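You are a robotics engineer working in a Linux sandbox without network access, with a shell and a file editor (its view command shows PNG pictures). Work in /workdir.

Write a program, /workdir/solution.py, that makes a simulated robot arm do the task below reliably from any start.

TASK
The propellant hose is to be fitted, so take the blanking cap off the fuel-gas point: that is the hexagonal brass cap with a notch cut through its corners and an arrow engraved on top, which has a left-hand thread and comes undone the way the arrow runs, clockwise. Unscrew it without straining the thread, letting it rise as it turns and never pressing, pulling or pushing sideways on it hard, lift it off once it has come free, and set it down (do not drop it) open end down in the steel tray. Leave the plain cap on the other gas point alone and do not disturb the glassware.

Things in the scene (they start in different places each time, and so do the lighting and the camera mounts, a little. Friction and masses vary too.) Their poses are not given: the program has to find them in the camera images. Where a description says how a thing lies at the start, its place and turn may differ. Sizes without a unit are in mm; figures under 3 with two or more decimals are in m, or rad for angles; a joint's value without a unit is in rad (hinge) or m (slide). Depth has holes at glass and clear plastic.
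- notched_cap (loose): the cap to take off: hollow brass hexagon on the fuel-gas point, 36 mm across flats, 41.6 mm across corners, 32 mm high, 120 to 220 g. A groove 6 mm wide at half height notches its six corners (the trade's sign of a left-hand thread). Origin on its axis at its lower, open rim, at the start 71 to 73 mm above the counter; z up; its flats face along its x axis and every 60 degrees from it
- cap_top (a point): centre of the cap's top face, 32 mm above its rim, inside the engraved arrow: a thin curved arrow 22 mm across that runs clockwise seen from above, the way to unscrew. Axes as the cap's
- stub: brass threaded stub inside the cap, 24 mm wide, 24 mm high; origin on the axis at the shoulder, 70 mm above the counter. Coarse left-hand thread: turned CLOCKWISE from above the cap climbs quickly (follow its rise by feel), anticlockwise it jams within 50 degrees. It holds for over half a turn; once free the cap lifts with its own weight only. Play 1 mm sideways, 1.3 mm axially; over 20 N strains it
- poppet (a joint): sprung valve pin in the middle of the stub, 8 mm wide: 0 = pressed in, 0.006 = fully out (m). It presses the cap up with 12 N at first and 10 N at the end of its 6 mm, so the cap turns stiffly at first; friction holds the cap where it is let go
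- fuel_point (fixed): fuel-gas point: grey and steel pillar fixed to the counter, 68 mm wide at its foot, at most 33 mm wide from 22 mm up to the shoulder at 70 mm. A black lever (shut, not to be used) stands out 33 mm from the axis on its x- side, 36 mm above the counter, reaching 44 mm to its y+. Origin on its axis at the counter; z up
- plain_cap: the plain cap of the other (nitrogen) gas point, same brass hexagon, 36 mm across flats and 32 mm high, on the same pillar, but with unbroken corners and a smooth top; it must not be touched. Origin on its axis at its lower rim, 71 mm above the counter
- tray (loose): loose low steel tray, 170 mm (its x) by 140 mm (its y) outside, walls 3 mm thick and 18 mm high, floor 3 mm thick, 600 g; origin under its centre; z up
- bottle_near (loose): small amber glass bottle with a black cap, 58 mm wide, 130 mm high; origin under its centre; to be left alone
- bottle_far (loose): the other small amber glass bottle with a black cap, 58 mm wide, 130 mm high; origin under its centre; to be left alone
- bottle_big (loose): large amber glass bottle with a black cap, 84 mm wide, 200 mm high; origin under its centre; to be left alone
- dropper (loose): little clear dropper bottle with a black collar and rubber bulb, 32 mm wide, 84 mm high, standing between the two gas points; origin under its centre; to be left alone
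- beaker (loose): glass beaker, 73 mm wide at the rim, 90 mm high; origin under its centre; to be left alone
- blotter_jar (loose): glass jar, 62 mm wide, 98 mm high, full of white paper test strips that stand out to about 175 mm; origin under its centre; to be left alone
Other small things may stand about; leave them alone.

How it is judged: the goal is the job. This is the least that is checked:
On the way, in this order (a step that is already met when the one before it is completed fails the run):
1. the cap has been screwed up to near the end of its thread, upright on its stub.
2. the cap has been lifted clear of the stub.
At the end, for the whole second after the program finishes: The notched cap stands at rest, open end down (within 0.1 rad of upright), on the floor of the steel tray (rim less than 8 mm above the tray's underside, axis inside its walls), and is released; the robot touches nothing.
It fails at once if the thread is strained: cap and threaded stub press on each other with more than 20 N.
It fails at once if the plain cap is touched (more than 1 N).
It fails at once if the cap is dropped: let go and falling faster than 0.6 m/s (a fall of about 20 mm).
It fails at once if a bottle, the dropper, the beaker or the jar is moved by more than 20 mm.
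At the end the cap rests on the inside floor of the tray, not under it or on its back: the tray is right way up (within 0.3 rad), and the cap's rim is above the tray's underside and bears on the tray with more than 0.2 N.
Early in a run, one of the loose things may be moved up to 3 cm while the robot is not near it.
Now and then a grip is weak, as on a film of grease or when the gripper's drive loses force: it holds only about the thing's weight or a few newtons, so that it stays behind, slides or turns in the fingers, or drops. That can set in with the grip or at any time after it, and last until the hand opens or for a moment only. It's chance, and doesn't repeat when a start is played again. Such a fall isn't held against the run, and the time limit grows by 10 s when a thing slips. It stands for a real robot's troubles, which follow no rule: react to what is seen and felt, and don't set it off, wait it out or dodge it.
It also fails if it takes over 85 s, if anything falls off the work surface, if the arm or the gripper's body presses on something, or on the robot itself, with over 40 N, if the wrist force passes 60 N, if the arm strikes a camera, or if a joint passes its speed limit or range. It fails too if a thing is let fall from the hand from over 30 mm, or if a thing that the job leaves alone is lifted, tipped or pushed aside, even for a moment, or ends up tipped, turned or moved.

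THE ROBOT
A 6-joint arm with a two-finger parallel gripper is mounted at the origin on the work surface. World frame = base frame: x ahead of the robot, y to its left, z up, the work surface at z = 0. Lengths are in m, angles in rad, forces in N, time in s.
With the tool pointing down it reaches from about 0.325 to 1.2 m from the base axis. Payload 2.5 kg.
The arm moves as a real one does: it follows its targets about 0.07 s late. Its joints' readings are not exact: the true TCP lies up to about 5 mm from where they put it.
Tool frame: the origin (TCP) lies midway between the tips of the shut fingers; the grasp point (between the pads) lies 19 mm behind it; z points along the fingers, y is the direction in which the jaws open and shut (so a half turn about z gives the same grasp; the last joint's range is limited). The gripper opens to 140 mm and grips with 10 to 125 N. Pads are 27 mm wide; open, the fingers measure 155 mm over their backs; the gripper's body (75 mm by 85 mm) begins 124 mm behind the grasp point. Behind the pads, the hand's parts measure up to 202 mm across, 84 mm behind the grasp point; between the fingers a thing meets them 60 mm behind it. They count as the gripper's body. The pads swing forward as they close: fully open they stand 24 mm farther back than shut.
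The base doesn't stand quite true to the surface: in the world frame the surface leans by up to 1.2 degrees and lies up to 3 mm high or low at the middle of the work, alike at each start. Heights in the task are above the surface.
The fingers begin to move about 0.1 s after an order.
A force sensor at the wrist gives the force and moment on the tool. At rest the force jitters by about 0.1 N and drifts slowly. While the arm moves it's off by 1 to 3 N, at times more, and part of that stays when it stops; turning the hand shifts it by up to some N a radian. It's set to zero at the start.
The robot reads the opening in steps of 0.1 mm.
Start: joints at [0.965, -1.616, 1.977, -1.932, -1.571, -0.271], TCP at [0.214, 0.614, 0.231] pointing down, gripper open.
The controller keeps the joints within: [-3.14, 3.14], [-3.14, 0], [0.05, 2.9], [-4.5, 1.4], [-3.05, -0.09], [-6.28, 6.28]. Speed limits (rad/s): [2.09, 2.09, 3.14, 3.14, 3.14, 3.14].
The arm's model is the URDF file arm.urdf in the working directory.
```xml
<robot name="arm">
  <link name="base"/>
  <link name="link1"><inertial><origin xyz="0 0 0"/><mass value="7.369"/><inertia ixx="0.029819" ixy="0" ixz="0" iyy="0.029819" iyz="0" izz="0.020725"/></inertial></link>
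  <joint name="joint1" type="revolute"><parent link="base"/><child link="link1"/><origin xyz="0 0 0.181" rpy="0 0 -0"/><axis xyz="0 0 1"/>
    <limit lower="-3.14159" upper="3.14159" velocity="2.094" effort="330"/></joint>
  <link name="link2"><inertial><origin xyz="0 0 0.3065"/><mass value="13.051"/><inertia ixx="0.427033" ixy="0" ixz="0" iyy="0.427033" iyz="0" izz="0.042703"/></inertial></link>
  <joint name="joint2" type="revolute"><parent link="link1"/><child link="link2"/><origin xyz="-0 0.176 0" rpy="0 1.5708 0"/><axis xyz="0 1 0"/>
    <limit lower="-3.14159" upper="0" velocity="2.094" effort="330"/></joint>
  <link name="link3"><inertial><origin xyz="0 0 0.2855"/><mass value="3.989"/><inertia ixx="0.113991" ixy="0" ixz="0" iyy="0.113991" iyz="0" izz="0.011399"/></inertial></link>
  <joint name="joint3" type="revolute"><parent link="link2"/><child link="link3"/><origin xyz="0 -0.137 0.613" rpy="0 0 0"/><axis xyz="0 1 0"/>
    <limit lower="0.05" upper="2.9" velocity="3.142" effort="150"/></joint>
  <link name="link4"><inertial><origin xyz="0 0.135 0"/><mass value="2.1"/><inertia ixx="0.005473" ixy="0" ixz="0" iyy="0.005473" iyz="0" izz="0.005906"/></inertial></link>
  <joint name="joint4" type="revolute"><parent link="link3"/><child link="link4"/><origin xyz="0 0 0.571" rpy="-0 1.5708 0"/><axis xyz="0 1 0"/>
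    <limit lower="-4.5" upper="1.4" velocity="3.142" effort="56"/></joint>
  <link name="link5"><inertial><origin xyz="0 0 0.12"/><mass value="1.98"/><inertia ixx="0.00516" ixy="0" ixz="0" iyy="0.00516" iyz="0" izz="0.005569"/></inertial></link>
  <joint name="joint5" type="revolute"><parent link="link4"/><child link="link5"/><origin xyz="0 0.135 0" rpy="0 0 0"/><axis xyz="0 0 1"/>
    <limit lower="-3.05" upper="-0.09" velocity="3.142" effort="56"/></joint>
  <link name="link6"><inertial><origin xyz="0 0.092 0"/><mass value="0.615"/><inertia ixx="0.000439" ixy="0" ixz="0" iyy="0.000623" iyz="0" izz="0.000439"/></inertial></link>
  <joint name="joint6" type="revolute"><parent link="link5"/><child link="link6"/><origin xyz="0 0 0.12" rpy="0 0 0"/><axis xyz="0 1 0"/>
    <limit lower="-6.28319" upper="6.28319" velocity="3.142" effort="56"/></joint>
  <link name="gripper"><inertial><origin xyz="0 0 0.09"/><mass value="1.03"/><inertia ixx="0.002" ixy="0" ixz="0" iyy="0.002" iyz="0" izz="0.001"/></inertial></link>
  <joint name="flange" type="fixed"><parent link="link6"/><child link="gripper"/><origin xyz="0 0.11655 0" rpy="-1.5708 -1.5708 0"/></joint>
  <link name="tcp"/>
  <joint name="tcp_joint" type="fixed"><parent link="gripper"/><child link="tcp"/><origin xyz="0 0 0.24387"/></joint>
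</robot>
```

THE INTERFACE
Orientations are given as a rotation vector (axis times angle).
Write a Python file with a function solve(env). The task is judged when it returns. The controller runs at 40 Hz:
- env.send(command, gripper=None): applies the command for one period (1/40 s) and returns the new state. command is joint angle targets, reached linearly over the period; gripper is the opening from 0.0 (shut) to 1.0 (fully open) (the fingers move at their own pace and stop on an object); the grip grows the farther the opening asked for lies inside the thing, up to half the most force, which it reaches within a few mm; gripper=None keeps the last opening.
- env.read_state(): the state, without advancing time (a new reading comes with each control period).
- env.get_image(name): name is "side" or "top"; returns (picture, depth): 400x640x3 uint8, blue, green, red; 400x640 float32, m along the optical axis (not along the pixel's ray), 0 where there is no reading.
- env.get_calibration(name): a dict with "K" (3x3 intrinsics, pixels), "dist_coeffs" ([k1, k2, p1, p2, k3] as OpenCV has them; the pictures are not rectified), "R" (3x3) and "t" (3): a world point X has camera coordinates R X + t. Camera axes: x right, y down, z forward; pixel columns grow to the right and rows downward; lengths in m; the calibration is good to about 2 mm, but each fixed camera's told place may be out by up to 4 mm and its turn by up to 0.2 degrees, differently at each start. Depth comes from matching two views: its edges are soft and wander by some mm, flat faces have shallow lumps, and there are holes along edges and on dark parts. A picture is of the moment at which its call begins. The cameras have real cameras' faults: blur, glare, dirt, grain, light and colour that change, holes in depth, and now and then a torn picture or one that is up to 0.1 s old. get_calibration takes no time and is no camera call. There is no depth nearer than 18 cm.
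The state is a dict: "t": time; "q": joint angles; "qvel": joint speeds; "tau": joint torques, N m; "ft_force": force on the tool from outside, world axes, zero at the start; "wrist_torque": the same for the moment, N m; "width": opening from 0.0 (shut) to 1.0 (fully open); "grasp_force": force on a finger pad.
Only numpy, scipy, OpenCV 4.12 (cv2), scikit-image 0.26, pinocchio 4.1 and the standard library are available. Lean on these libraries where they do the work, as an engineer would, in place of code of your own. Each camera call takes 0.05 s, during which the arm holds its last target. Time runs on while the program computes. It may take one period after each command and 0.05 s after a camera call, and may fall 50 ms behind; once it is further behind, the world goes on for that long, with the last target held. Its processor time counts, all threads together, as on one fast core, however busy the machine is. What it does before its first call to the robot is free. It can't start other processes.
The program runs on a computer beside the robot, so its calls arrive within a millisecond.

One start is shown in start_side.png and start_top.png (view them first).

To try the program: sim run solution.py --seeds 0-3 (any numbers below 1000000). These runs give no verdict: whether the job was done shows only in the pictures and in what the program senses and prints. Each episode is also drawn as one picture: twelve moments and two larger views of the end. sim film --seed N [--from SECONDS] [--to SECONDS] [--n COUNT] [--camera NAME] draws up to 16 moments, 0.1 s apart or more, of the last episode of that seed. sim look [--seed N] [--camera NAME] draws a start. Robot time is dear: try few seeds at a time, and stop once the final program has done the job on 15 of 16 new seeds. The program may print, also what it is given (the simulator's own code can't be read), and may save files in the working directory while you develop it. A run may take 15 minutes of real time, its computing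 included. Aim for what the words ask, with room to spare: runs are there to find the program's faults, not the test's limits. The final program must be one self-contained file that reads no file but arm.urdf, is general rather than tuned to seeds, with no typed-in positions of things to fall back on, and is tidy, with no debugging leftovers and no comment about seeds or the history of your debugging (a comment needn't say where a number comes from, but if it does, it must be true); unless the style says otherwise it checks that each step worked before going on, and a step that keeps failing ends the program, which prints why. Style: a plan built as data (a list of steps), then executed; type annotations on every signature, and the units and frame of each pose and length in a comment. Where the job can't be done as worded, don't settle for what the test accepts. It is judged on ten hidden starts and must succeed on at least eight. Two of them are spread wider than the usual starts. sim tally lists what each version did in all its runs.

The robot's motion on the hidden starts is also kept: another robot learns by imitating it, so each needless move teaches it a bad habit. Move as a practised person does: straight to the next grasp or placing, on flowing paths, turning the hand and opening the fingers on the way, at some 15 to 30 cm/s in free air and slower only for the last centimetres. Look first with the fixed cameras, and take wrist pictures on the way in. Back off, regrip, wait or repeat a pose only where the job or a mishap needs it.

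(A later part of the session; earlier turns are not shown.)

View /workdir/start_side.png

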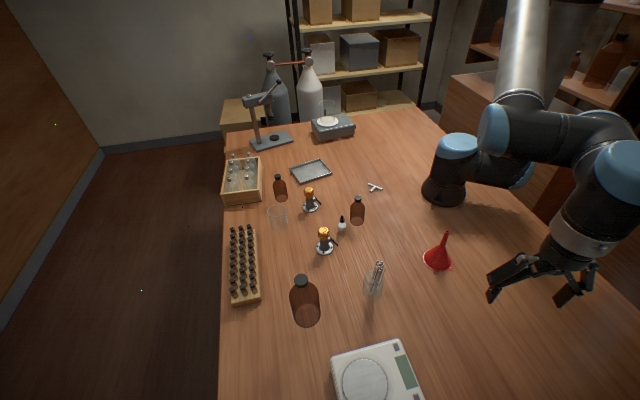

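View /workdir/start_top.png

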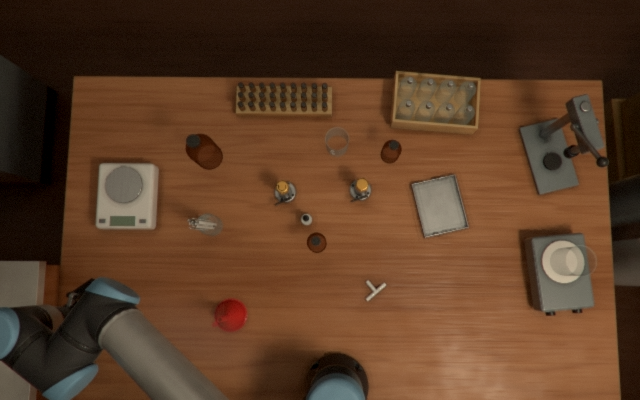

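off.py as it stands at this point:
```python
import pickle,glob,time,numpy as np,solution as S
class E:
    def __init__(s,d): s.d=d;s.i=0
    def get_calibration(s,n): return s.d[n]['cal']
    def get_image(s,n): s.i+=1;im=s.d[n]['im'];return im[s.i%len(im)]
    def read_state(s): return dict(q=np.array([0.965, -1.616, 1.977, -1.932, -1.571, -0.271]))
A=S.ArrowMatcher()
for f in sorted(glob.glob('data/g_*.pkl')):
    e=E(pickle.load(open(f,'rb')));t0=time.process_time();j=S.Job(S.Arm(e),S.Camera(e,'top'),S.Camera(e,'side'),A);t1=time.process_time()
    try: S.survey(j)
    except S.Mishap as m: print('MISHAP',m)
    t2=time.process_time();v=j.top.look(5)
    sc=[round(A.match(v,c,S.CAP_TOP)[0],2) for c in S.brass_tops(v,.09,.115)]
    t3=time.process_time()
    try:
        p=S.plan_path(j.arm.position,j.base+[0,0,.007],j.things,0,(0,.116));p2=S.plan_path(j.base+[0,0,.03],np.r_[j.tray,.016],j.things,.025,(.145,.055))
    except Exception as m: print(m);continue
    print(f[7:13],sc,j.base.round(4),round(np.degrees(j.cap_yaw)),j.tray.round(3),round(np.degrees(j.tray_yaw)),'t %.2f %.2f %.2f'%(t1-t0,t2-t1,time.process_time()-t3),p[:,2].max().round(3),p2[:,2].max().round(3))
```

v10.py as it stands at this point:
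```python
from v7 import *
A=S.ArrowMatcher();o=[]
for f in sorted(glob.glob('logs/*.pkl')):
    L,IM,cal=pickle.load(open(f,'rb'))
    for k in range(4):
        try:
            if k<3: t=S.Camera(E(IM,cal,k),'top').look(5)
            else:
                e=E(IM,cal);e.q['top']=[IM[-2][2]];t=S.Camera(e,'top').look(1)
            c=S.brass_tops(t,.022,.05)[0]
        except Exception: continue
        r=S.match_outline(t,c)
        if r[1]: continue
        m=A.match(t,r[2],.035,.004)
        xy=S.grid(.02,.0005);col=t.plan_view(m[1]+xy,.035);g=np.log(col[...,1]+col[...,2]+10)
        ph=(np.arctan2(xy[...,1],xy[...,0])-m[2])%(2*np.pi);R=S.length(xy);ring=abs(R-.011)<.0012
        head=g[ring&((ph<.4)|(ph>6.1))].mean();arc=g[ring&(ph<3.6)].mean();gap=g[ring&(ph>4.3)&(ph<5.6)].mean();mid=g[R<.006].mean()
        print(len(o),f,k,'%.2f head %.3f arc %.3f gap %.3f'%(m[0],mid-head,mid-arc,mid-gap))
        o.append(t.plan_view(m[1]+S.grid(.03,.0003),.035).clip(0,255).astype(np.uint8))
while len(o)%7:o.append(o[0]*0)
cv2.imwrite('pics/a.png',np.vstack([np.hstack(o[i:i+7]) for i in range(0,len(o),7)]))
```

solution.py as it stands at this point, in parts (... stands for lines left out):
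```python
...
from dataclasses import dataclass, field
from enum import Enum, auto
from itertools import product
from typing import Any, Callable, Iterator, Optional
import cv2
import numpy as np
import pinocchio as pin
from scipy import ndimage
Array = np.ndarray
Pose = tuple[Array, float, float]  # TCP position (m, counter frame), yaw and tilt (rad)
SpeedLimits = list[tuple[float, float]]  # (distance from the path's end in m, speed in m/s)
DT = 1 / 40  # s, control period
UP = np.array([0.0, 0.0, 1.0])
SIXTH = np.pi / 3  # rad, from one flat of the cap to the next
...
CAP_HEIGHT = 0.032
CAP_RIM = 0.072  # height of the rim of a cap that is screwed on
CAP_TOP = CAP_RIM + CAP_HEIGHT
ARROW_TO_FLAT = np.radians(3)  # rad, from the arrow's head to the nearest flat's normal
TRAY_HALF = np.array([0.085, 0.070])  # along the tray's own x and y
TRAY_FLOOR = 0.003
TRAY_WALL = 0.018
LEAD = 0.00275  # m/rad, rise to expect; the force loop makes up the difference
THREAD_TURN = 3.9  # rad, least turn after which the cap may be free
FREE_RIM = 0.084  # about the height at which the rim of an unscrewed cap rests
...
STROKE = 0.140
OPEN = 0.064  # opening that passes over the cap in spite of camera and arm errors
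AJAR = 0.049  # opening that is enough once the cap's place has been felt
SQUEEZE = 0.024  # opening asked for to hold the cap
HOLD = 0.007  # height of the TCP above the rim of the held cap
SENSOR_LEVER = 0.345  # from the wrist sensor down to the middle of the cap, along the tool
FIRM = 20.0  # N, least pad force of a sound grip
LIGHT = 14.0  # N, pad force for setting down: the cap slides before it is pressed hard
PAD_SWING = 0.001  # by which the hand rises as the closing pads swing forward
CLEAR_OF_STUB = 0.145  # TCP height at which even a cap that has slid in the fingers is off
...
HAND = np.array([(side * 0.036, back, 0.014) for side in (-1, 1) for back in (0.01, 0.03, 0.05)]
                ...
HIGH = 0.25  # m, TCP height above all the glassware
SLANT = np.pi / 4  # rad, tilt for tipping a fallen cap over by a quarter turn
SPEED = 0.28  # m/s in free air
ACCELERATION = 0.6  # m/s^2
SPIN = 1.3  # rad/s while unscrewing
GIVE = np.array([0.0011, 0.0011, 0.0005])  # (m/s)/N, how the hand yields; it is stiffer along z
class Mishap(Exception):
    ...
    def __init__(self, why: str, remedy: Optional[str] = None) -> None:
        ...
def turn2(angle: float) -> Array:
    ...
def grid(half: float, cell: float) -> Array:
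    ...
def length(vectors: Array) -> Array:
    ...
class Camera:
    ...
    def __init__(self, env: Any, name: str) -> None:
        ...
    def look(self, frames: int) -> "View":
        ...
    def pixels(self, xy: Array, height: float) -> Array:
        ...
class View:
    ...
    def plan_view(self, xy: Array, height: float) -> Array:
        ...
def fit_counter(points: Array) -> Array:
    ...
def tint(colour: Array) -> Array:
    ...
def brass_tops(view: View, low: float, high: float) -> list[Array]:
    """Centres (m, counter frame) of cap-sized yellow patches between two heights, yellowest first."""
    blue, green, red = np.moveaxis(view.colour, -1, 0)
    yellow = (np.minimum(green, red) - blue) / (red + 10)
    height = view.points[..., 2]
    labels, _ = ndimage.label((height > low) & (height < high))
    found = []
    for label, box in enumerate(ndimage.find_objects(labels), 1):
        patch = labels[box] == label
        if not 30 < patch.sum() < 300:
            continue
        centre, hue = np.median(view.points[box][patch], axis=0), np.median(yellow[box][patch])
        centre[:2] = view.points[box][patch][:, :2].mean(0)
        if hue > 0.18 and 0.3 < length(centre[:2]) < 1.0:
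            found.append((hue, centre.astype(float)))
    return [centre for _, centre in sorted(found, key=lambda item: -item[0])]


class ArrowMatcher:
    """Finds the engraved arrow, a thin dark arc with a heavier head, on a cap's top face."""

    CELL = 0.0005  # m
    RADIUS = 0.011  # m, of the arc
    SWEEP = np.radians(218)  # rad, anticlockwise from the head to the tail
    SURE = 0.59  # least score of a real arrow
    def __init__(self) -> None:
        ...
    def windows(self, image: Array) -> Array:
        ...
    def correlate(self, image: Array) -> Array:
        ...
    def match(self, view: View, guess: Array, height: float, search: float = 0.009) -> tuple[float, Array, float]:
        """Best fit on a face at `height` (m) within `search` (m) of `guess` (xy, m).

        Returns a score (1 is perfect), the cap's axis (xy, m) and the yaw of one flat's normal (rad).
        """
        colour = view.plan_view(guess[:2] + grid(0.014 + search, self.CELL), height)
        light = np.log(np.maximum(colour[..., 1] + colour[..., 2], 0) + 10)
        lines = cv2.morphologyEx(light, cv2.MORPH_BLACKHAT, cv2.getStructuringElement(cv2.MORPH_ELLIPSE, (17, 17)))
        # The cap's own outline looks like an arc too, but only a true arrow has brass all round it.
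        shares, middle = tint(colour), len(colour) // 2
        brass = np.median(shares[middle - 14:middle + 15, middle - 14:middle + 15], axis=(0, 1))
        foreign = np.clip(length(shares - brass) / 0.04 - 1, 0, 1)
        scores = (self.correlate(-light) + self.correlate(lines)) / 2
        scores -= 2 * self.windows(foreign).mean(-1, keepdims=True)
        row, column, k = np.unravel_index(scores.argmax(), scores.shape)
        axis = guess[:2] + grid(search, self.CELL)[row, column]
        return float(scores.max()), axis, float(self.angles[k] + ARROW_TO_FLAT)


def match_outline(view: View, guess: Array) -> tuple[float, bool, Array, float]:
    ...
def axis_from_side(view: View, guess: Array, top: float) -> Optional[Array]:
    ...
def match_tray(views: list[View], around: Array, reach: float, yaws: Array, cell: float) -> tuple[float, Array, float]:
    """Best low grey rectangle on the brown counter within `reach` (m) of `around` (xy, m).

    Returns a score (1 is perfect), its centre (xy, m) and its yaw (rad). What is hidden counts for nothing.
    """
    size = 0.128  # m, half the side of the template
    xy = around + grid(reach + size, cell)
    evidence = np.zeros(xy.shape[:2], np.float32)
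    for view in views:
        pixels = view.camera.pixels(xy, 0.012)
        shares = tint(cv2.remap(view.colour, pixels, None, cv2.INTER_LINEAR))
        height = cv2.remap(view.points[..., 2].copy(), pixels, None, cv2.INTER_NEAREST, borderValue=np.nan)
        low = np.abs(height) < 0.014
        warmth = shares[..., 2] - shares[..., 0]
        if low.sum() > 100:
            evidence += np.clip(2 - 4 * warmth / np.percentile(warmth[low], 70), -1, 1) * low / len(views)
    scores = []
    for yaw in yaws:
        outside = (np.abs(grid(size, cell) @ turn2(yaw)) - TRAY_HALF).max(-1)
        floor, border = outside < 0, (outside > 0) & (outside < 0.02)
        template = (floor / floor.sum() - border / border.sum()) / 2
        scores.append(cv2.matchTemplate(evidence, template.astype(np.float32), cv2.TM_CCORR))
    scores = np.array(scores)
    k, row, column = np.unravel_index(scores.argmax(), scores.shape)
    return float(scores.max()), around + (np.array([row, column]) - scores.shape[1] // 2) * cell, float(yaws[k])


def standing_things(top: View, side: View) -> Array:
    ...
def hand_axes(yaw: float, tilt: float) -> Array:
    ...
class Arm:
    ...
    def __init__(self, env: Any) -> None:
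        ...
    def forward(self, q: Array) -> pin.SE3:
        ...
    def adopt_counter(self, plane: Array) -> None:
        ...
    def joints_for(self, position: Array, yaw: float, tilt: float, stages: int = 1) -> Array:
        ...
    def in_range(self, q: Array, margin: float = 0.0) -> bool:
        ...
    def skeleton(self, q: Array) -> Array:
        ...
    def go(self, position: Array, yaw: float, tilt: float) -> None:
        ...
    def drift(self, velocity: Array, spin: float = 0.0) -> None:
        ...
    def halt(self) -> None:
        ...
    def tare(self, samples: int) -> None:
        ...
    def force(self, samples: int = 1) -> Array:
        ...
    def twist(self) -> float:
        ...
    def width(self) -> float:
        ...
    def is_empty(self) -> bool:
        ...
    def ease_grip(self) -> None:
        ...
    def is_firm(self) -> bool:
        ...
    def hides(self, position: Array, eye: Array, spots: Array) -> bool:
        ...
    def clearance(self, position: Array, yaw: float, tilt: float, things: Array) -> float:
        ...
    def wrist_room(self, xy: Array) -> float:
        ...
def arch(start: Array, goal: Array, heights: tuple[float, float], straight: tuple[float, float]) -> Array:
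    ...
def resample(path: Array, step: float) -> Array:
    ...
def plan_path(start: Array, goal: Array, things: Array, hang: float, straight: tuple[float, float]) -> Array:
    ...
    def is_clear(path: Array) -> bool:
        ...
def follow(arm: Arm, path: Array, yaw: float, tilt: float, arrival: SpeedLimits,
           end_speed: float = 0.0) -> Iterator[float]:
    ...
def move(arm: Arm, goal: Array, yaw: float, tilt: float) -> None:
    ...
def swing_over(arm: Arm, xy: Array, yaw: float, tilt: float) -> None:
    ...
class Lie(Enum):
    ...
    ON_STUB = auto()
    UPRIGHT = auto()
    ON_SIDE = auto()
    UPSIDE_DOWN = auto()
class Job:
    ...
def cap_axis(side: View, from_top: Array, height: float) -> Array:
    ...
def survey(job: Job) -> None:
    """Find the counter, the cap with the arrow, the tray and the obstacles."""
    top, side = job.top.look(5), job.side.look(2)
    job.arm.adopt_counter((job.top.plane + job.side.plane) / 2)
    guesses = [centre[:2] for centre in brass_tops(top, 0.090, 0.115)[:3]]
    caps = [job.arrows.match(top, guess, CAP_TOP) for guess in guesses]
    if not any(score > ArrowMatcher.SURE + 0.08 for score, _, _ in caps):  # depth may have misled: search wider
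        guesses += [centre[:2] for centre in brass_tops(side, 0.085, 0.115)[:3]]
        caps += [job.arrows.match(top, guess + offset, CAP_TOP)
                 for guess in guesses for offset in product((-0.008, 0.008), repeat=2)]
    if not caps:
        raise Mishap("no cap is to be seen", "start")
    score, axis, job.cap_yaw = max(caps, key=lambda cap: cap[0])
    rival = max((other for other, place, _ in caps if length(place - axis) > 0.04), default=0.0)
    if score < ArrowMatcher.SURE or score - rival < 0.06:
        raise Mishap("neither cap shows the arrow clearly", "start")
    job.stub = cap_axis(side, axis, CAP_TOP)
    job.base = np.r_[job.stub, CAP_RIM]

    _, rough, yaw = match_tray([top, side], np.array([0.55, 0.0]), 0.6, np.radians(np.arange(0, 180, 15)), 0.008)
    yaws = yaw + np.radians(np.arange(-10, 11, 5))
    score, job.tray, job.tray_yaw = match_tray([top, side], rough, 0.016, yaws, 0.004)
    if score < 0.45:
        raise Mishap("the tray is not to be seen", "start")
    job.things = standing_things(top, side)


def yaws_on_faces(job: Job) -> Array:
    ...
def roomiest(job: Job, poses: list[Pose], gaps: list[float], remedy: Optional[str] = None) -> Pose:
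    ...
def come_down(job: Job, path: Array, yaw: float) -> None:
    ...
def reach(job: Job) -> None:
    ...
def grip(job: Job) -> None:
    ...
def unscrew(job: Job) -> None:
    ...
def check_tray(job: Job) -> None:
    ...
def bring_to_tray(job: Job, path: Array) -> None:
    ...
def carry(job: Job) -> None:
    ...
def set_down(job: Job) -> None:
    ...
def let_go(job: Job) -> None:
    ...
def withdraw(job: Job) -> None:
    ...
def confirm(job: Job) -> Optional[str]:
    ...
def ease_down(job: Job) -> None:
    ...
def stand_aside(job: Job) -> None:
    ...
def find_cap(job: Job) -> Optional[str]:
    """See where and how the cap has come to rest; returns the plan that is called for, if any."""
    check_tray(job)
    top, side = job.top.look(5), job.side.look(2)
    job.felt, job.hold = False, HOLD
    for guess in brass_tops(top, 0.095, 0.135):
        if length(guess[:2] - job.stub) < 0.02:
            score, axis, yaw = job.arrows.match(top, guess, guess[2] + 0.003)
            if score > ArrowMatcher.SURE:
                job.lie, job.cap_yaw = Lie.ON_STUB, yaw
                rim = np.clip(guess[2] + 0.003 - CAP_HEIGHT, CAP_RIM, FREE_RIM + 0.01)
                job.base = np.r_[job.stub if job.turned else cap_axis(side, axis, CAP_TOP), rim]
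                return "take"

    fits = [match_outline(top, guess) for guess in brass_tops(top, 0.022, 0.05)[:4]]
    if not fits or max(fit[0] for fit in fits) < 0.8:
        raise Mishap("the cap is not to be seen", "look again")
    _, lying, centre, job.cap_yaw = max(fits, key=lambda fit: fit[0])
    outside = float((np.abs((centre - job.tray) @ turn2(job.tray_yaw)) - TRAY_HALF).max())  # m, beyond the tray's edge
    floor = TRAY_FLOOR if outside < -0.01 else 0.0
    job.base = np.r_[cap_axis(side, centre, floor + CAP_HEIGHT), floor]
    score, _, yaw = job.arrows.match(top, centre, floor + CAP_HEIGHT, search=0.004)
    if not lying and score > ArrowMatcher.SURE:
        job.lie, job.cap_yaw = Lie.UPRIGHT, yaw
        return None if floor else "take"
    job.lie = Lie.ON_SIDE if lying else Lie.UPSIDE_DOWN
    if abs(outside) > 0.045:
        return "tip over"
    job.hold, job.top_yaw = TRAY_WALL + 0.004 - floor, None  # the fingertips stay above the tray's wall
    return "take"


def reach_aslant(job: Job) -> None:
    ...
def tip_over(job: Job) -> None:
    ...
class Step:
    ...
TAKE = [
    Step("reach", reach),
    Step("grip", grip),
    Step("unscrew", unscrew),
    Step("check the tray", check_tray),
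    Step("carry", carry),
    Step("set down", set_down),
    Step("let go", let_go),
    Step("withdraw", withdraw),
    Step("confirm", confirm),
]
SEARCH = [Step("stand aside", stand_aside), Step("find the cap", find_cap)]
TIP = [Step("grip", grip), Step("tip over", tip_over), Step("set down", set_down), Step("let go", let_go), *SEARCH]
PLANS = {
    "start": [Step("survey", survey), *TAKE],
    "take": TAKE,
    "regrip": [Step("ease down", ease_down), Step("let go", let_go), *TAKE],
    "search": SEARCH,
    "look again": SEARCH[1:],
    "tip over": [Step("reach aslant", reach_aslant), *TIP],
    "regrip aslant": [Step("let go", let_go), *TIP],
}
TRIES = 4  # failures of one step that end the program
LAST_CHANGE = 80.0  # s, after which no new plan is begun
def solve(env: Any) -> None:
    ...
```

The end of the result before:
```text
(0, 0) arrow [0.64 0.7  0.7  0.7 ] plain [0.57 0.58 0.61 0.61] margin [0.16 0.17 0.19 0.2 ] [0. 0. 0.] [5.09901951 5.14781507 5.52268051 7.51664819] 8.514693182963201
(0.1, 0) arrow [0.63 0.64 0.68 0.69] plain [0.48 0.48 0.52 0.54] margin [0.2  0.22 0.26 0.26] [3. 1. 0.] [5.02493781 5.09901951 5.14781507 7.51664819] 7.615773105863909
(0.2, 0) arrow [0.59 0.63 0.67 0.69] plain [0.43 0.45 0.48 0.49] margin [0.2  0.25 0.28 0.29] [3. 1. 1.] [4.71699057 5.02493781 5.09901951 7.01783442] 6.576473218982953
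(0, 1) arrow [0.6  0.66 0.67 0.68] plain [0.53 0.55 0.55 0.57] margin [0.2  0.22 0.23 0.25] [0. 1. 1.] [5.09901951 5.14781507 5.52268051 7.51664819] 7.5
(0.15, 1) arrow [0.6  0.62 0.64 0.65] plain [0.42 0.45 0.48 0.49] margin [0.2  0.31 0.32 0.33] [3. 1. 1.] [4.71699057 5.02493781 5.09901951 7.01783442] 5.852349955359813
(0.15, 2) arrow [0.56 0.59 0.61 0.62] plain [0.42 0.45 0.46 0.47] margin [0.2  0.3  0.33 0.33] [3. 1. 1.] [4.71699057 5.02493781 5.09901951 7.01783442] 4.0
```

```bash
cd /workdir; python3 - <<'E'
s=open('solution.py').read()
def rep(a,b,n=1):
    global s
    assert s.count(a)==n,(s.count(a),a);s=s.replace(a,b)
def cut(a,b,new):
    global s
    i=s.index(a);j=s.index(b,i) if b else len(s);s=s[:i]+new+s[j:]
cut('        light = np.log(np.maximum(colour','        row, column, k =','''        middle = (slice(len(colour) // 2 - 14, len(colour) // 2 + 15),) * 2
        light = np.log(np.maximum(colour[..., 1] + colour[..., 2], 0) + 10)
        light = np.minimum(light - np.median(light[middle]), 0.02)  # glints say nothing about the engraving
        lines = cv2.morphologyEx(light, cv2.MORPH_BLACKHAT, cv2.getStructuringElement(cv2.MORPH_ELLIPSE, (17, 17)))
        scores = (self.correlate(-light) + self.correlate(lines)) / 2
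        # The cap's own outline looks like an arc too, but a true arrow is central and has lit brass all round it.
        shares = tint(colour)
        off_colour = length(shares - np.median(shares[middle], axis=(0, 1))) / 0.04
        foreign = np.clip(np.maximum(off_colour, -light / 0.25) - 1, 0, 1)
        scores -= 2 * self.windows(foreign).mean(-1, keepdims=True)
        scores -= 0.15 * (length(grid(search, self.CELL))[..., None] / 0.01) ** 2
''')
rep('SURE = 0.59','SURE = 0.54')
rep('''        if hue > 0.18 and 0.3 < length(centre[:2]) < 1.0:''','''        spread = length(view.points[box][patch][:, :2] - centre[:2]).mean()  # m
        if hue > 0.05 and spread < 0.02 and 0.3 < length(centre[:2]) < 1.0:''')
cut('    guesses = [centre[:2] for centre in brass_tops(top, 0.090','    if not caps:','''    guesses = brass_tops(top, 0.090, 0.115)[:3]
    guesses += [centre for centre in brass_tops(side, 0.090, 0.115)[:2]
                if all(length(centre - guess) > 0.03 for guess in guesses)]
    caps = [job.arrows.match(top, guess, CAP_TOP) for guess in guesses]
''')
rep('score - rival < 0.06','score - rival < 0.08')
open('solution.py','w').write(s)
E
cat > off2.py <<'E'
import pickle,glob,numpy as np,cv2,solution as S
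class E:
    def __init__(s,d): s.d=d;s.i=0
    def get_calibration(s,n): return s.d[n]['cal']
    def get_image(s,n): s.i+=1;im=s.d[n]['im'];return im[s.i%len(im)]
    def read_state(s): return dict(q=np.array([0.965, -1.616, 1.977, -1.932, -1.571, -0.271]))
A=S.ArrowMatcher();m0=A.match;mt=S.match_tray;O=[];R=[]
def m(*a,**k): r=m0(*a,**k);sc.append(r[0]);return r
def t(*a): r=mt(*a);ts.append(r[0]);return r
A.match=m;S.match_tray=t
for f in sorted(glob.glob('data/g_*.pkl')):
    sc=[];ts=[];e=E(pickle.load(open(f,'rb')));j=S.Job(S.Arm(e),S.Camera(e,'top'),S.Camera(e,'side'),A)
    try:
        S.survey(j);p=S.plan_path(j.arm.position,j.base+[0,0,.007],j.things,0,(0,.116));p2=S.plan_path(j.base+[0,0,.03],np.r_[j.tray,.014],j.things,.025,(.145,.055))
    except S.Mishap as x: print(f,'MISHAP',x,sc,ts);continue
    sc=sorted(sc)[::-1];d=S.length(j.things[:,:2]-j.stub);th=j.things[d>.055]
    gap=min(j.arm.clearance(j.base+[0,0,.007],y,0,th) for y in np.arange(0,3.14,.3))
    R.append((sc[0],sc[1],sc[0]-sc[1],len(sc),ts[-1],p[:,2].max(),p2[:,2].max(),gap))
    v=j.top.look(5);O.append(np.vstack([v.plan_view(j.stub+S.grid(.03,.0006),.104),v.plan_view(j.tray+S.grid(.12,.0024)@S.turn2(j.tray_yaw).T,.012)]))
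R=np.array(R);print(len(R));print(np.sort(R,0)[:3].round(3));print(np.sort(R,0)[-3:].round(3))
while len(O)%14:O.append(O[0]*0)
cv2.imwrite('pics/a.png',np.vstack([np.hstack(O[i:i+14]) for i in range(0,len(O),14)]).clip(0,255).astype(np.uint8))
E
python3 off2.py; cp pics/a.png pics/b.png; python3 v10.py
```

View /workdir/pics/b.png

```text
64
[[0.595 0.141 0.195 2.    0.507 0.224 0.164 0.008]
 [0.616 0.154 0.292 2.    0.599 0.224 0.164 0.011]
 [0.644 0.158 0.31  2.    0.657 0.226 0.164 0.013]]
[[0.851 0.472 0.635 3.    0.873 0.242 0.201 0.112]
 [0.852 0.482 0.64  3.    0.873 0.245 0.201 0.121]
 [0.872 0.486 0.661 3.    0.873 0.246 0.233 0.146]]
0 logs/504658.pkl 0 0.75 head 0.322 arc 0.180 gap -0.044
1 logs/505235.pkl 1 0.46 head 0.080 arc 0.013 gap 0.004
2 logs/505235.pkl 3 0.80 head 0.172 arc 0.083 gap 0.006
3 logs/513687.pkl 1 0.64 head 0.177 arc 0.084 gap 0.002
4 logs/513687.pkl 3 0.64 head 0.182 arc 0.086 gap 0.002
5 logs/514275.pkl 2 0.31 head 0.097 arc 0.008 gap 0.028
6 logs/514275.pkl 3 0.77 head 0.305 arc 0.199 gap -0.044
7 logs/523090.pkl 0 0.77 head 0.197 arc 0.147 gap 0.019
8 logs/527182.pkl 0 0.51 head 0.114 arc 0.034 gap 0.023
9 logs/527182.pkl 1 0.50 head 0.113 arc 0.035 gap 0.022
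10 logs/527182.pkl 3 0.52 head 0.111 arc 0.034 gap 0.019
11 logs/535378.pkl 1 0.54 head 0.132 arc 0.067 gap 0.010
12 logs/535378.pkl 3 0.54 head 0.137 arc 0.071 gap 0.005
13 logs/536715.pkl 0 0.69 head 0.198 arc 0.078 gap 0.011
14 logs/536715.pkl 3 0.71 head 0.191 arc 0.079 gap 0.012
```

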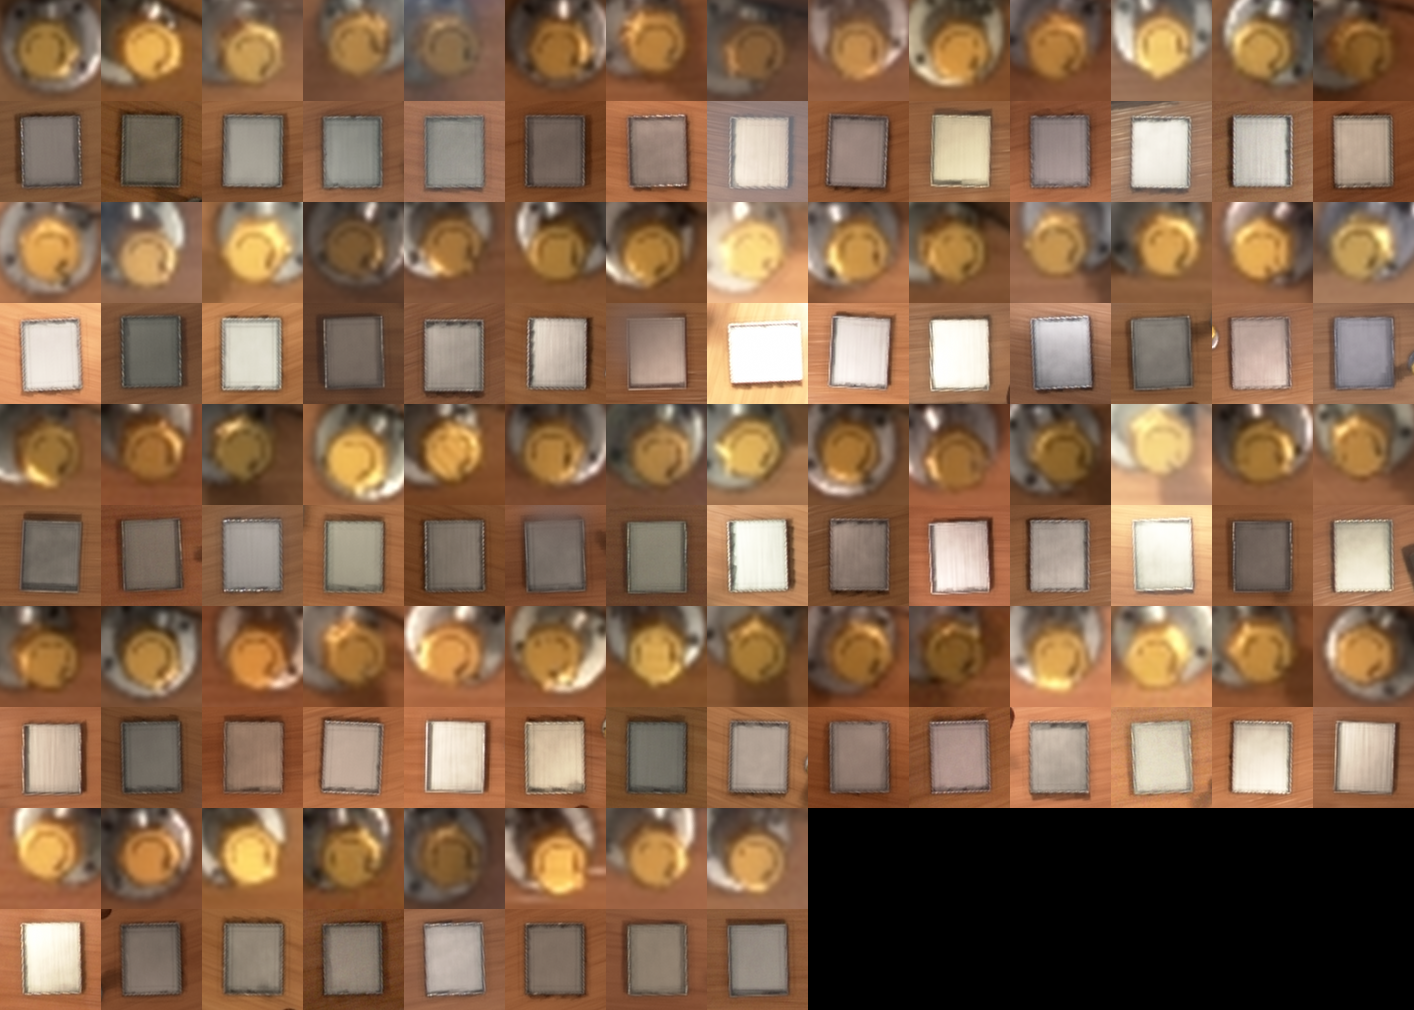

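```bash
cd /workdir; python3 - <<'E'
s=open('solution.py').read()
def rep(a,b,n=1):
    global s
    assert s.count(a)==n,(s.count(a),a);s=s.replace(a,b)
rep('''        height = cv2.remap(view.points[..., 2].copy(), pixels, None, cv2.INTER_NEAREST, borderValue=np.nan)
        low = np.abs(height) < 0.014
''','''        points = cv2.remap(view.points, pixels, None, cv2.INTER_NEAREST, borderValue=(np.nan,) * 3)
        low = np.abs(points[..., 2]) < 0.014
        evidence -= ((points[..., 2] > 0.016) & (length(points[..., :2] - xy) < 0.05)) / len(views)  # too tall
''')
rep('if not lying and score > ArrowMatcher.SURE:','if not lying and score > ArrowMatcher.SURE + 0.05:  # the open end shows a faint ring of its own')
rep('score < 0.45','score < 0.4')
open('solution.py','w').write(s)
E
awk 'length>120{print FILENAME": "FNR}' solution.py; python3 off2.py; python3 -c "
import cv2,numpy as np
a,b=cv2.imread('pics/a.png').astype(int),cv2.imread('pics/b.png');d=abs(a-b).reshape(10,101,14,101,3).mean((1,3,4));print(d[1::2].round())"; sim run solution.py --seeds 300-307 | grep -v -e printed -e drawn
```

```text
64
[[0.595 0.141 0.195 2.    0.507 0.224 0.164 0.008]
 [0.616 0.154 0.292 2.    0.6   0.224 0.164 0.011]
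 [0.644 0.158 0.31  2.    0.659 0.226 0.164 0.013]]
[[0.851 0.472 0.635 3.    0.872 0.242 0.201 0.112]
 [0.852 0.482 0.64  3.    0.873 0.245 0.201 0.121]
 [0.872 0.486 0.661 3.    0.874 0.246 0.233 0.146]]
[[10.  0.  0.  0.  0.  0.  0.  0.  0.  0.  0.  0.  0.  0.]
 [ 0.  0.  0.  0.  0.  0.  0.  0.  0.  0.  0.  0.  0.  0.]
 [ 0.  0.  0.  0.  0.  0.  0.  8.  0.  0.  0.  0.  0.  0.]
 [ 0.  0.  0.  0.  0.  0.  0.  0.  0.  0.  0.  0.  0.  0.]
 [ 0.  0.  0.  0.  0.  0.  0.  0.  0.  0.  0.  0.  0.  0.]]
seed 300: ran (17.37 s, 0.42 s of it while the program computed)
  peaks (forces smoothed over 0.04 s; joint_speed as a share of its limit): {'wrist_N': 6.04, 'joint_speed': 0.41}
    The notched cap stands in the tray.
seed 301: ran (17.62 s, 0.32 s of it while the program computed)
  peaks (forces smoothed over 0.04 s; joint_speed as a share of its limit): {'wrist_N': 8.09, 'joint_speed': 0.42}
    The notched cap stands in the tray.
seed 302: ran (18.07 s, 0.34 s of it while the program computed)
  peaks (forces smoothed over 0.04 s; joint_speed as a share of its limit): {'wrist_N': 5.61, 'joint_speed': 0.41}
    At 'grip': the grip is weak.
    Going on with 'regrip'.
    The notched cap stands in the tray.
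seed 303: ran (17.46 s, 0.46 s of it while the program computed)
  peaks (forces smoothed over 0.04 s; joint_speed as a share of its limit): {'wrist_N': 6.4, 'joint_speed': 0.42}
    The notched cap stands in the tray.
seed 304: ran (17.62 s, 0.17 s of it while the program computed)
  peaks (forces smoothed over 0.04 s; joint_speed as a share of its limit): {'wrist_N': 10.63, 'joint_speed': 0.41}
    The notched cap stands in the tray.
seed 305: ran (16.58 s, 0.33 s of it while the program computed)
  peaks (forces smoothed over 0.04 s; joint_speed as a share of its limit): {'wrist_N': 7.14, 'joint_speed': 0.41}
    The notched cap stands in the tray.
seed 306: ran (17.23 s, 0.33 s of it while the program computed)
  peaks (forces smoothed over 0.04 s; joint_speed as a share of its limit): {'wrist_N': 13.0, 'joint_speed': 0.41}
    The notched cap stands in the tray.
seed 307: ran (17.2 s, 0.47 s of it while the program computed)
  peaks (forces smoothed over 0.04 s; joint_speed as a share of its limit): {'wrist_N': 12.59, 'joint_speed': 0.42}
    The notched cap stands in the tray.
8 run
```

```bash
cd /workdir; sim run solution.py --seeds 308-315 | grep -v -e printed -e drawn; python3 - <<'E'
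import cv2,glob,numpy as np
o=[cv2.imread(glob.glob('pics/film_*_%d.png'%s)[0]) for s in range(300,316)]
cv2.imwrite('pics/a.png',np.vstack([np.hstack([cv2.resize(i[770:1000,715:1000],None,fx=1.6,fy=1.6,interpolation=2) for i in o[k:k+4]]) for k in range(0,16,4)]))
cv2.imwrite('pics/b.png',np.vstack([np.hstack([cv2.resize(i[790:1000,110:400],None,fx=1.6,fy=1.6,interpolation=2) for i in o[k:k+4]]) for k in range(0,16,4)]))
E
sim tally | tail -25
```

View /workdir/pics/a.png

View /workdir/pics/b.png

```text
seed 308: ran (16.9 s, 0.2 s of it while the program computed)
  peaks (forces smoothed over 0.04 s; joint_speed as a share of its limit): {'wrist_N': 13.84, 'joint_speed': 0.41}
    The notched cap stands in the tray.
seed 309: ran (16.75 s, 0.17 s of it while the program computed)
  peaks (forces smoothed over 0.04 s; joint_speed as a share of its limit): {'wrist_N': 13.4, 'joint_speed': 0.42}
    The notched cap stands in the tray.
seed 310: ran (17.43 s, 0.21 s of it while the program computed)
  peaks (forces smoothed over 0.04 s; joint_speed as a share of its limit): {'wrist_N': 6.78, 'joint_speed': 0.42}
    The notched cap stands in the tray.
seed 311: ran (16.81 s, 0.13 s of it while the program computed)
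  peaks (forces smoothed over 0.04 s; joint_speed as a share of its limit): {'wrist_N': 6.99, 'joint_speed': 0.41}
    The notched cap stands in the tray.
seed 312: ran (17.87 s, 0.09 s of it while the program computed)
  peaks (forces smoothed over 0.04 s; joint_speed as a share of its limit): {'wrist_N': 8.5, 'joint_speed': 0.41}
    The notched cap stands in the tray.
seed 313: ran (16.82 s, 0.28 s of it while the program computed)
  peaks (forces smoothed over 0.04 s; joint_speed as a share of its limit): {'wrist_N': 6.11, 'joint_speed': 0.41}
    The notched cap stands in the tray.
seed 314: ran (16.55 s, 0.25 s of it while the program computed)
  peaks (forces smoothed over 0.04 s; joint_speed as a share of its limit): {'wrist_N': 4.14, 'joint_speed': 0.42}
    The notched cap stands in the tray.
seed 315: ran (17.21 s, 0.36 s of it while the program computed)
  peaks (forces smoothed over 0.04 s; joint_speed as a share of its limit): {'wrist_N': 12.19, 'joint_speed': 0.42}
    The notched cap stands in the tray.
8 run
version 1, grab.py: 4 runs, on seeds 0-3; peak wrist force 0 N, highest fall 0 mm, largest shift of a thing to be left alone 0 mm
version 2, grab.py: 21 runs, on seeds 4-23,106; peak wrist force 0 N, highest fall 0 mm, largest shift of a thing to be left alone 0 mm
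version 3, air.py: 2 runs, on seeds 0-1; peak wrist force 1 N, highest fall 0 mm, largest shift of a thing to be left alone 0 mm
version 4, exp.py: 2 runs, on seeds 0-1; peak wrist force 6 N, highest fall 0 mm, largest shift of a thing to be left alone 0 mm
version 5, dbg.py: 12 runs, on seeds 0-11; peak wrist force 27 N, highest fall 0 mm, largest shift of a thing to be left alone 0 mm
version 6, inj.py: 6 runs, on seeds 0-5; peak wrist force 9 N, highest fall 131 mm, largest shift of a thing to be left alone 0 mm
version 7, inj.py: 6 runs, on seeds 12-17; peak wrist force 14 N, highest fall 130 mm, largest shift of a thing to be left alone 0 mm
version 8, inj.py: 8 runs, on seeds 14-19; peak wrist force 31 N, highest fall 131 mm, largest shift of a thing to be left alone 0 mm
version 9, solution.py: 8 runs, on seeds 100-107; peak wrist force 12 N, highest fall 0 mm, largest shift of a thing to be left alone 0 mm
version 10, grab.py: 40 runs, on seeds 200-239; peak wrist force 0 N, highest fall 0 mm, largest shift of a thing to be left alone 0 mm
version 11, solution.py as it stands: 16 runs, on seeds 300-315; peak wrist force 14 N, highest fall 0 mm, largest shift of a thing to be left alone 0 mm
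```

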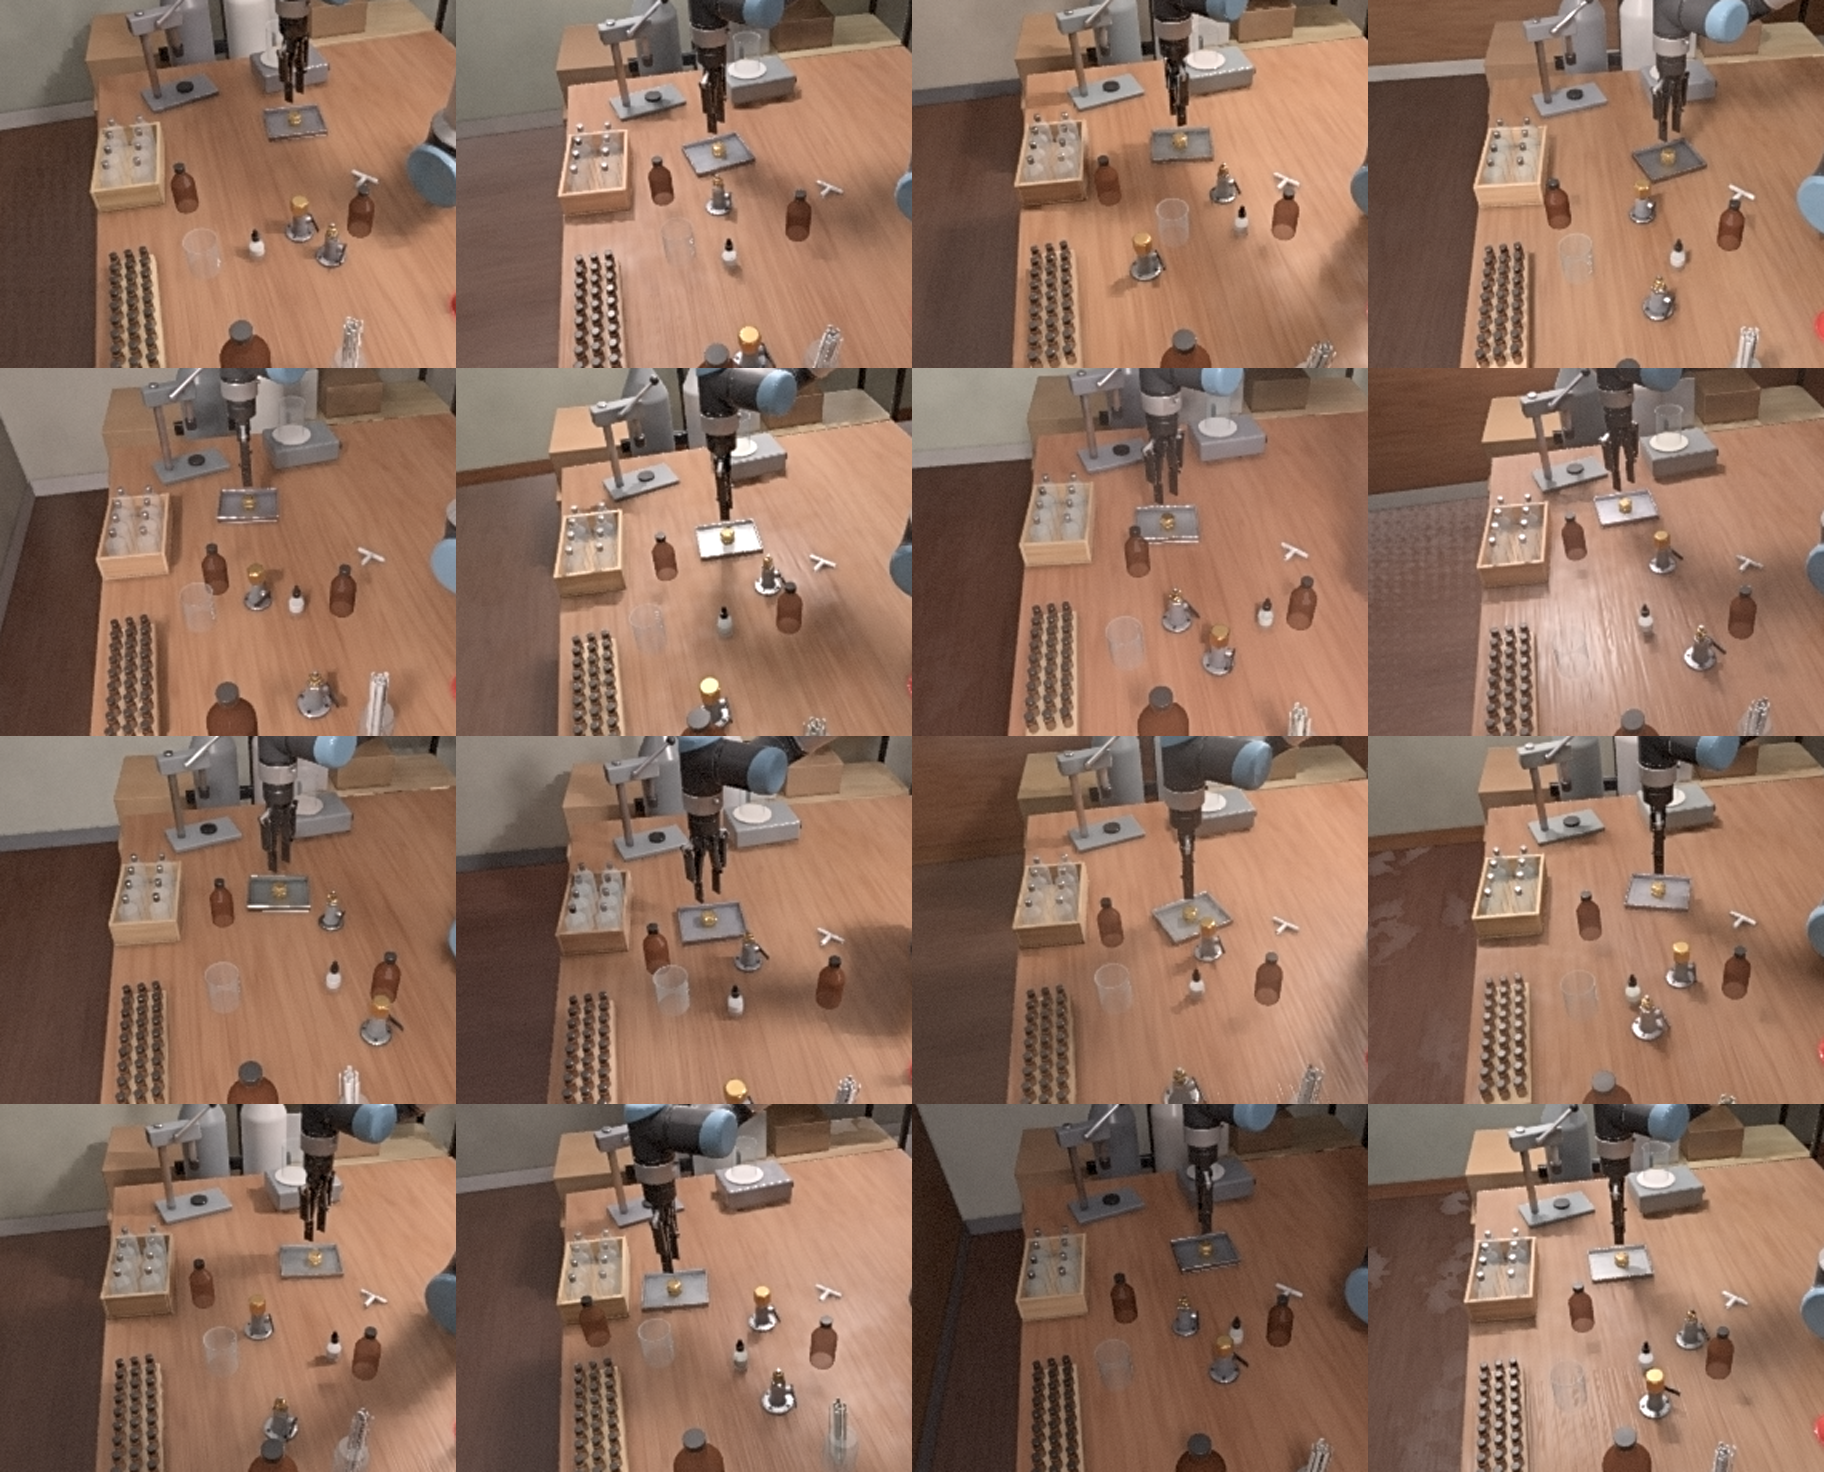

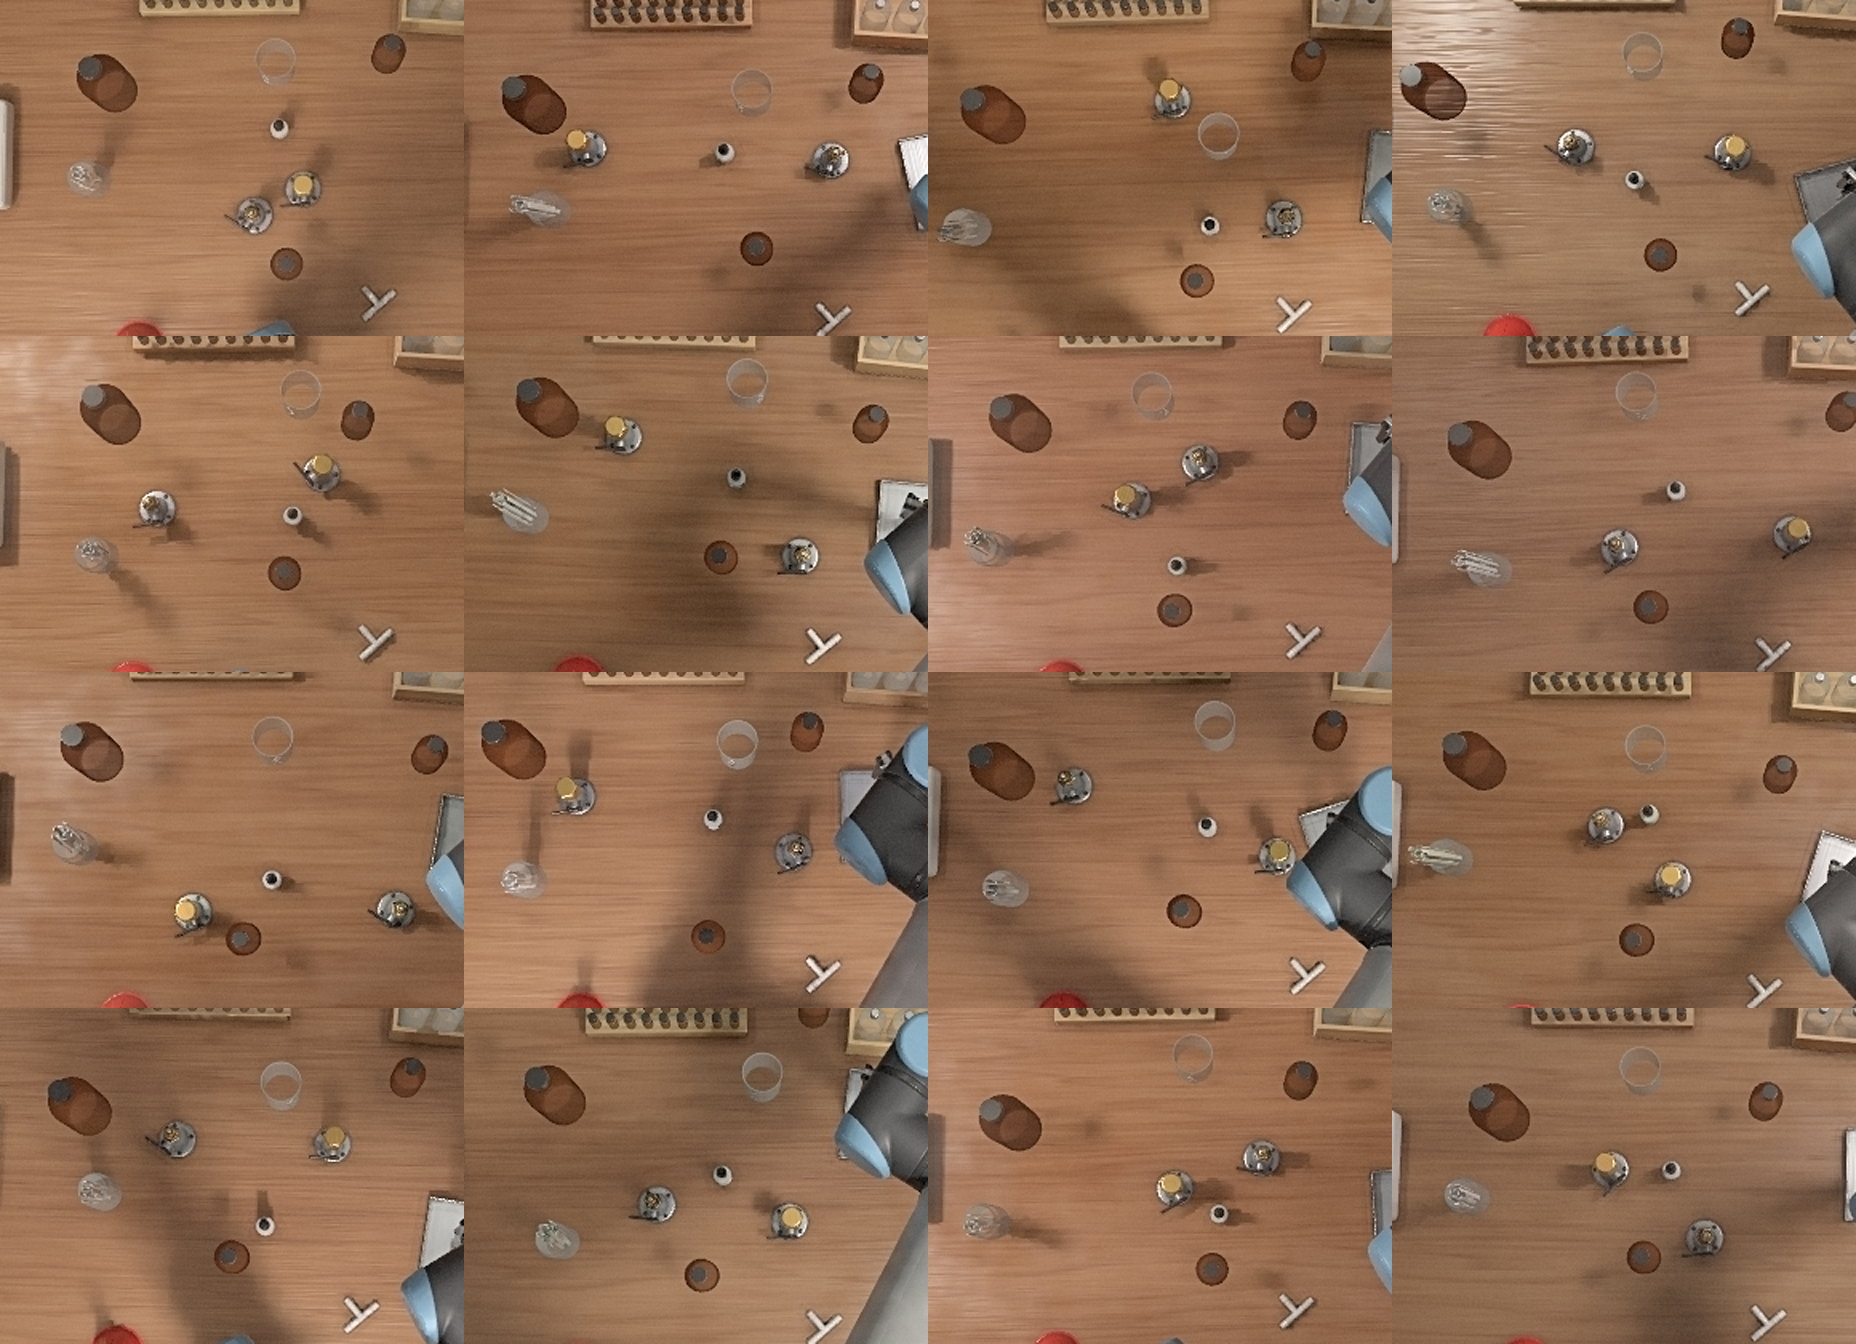

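```bash
cd /workdir; rm -rf data logs __pycache__ v[0-9]*.py p2.py p3.py per.py arrow.py air.py exp.py grab.py off.py off2.py plot.py dbg.py inj.py; ls; grep -n -i -E 'seed|debug|open\(' solution.py; sim tally | tail -1
```

```text
arm.urdf
pics
solution.py
start_side.png
start_top.png
version 11, solution.py as it stands: 16 runs, on seeds 300-315; peak wrist force 14 N, highest fall 0 mm, largest shift of a thing to be left alone 0 mm
```

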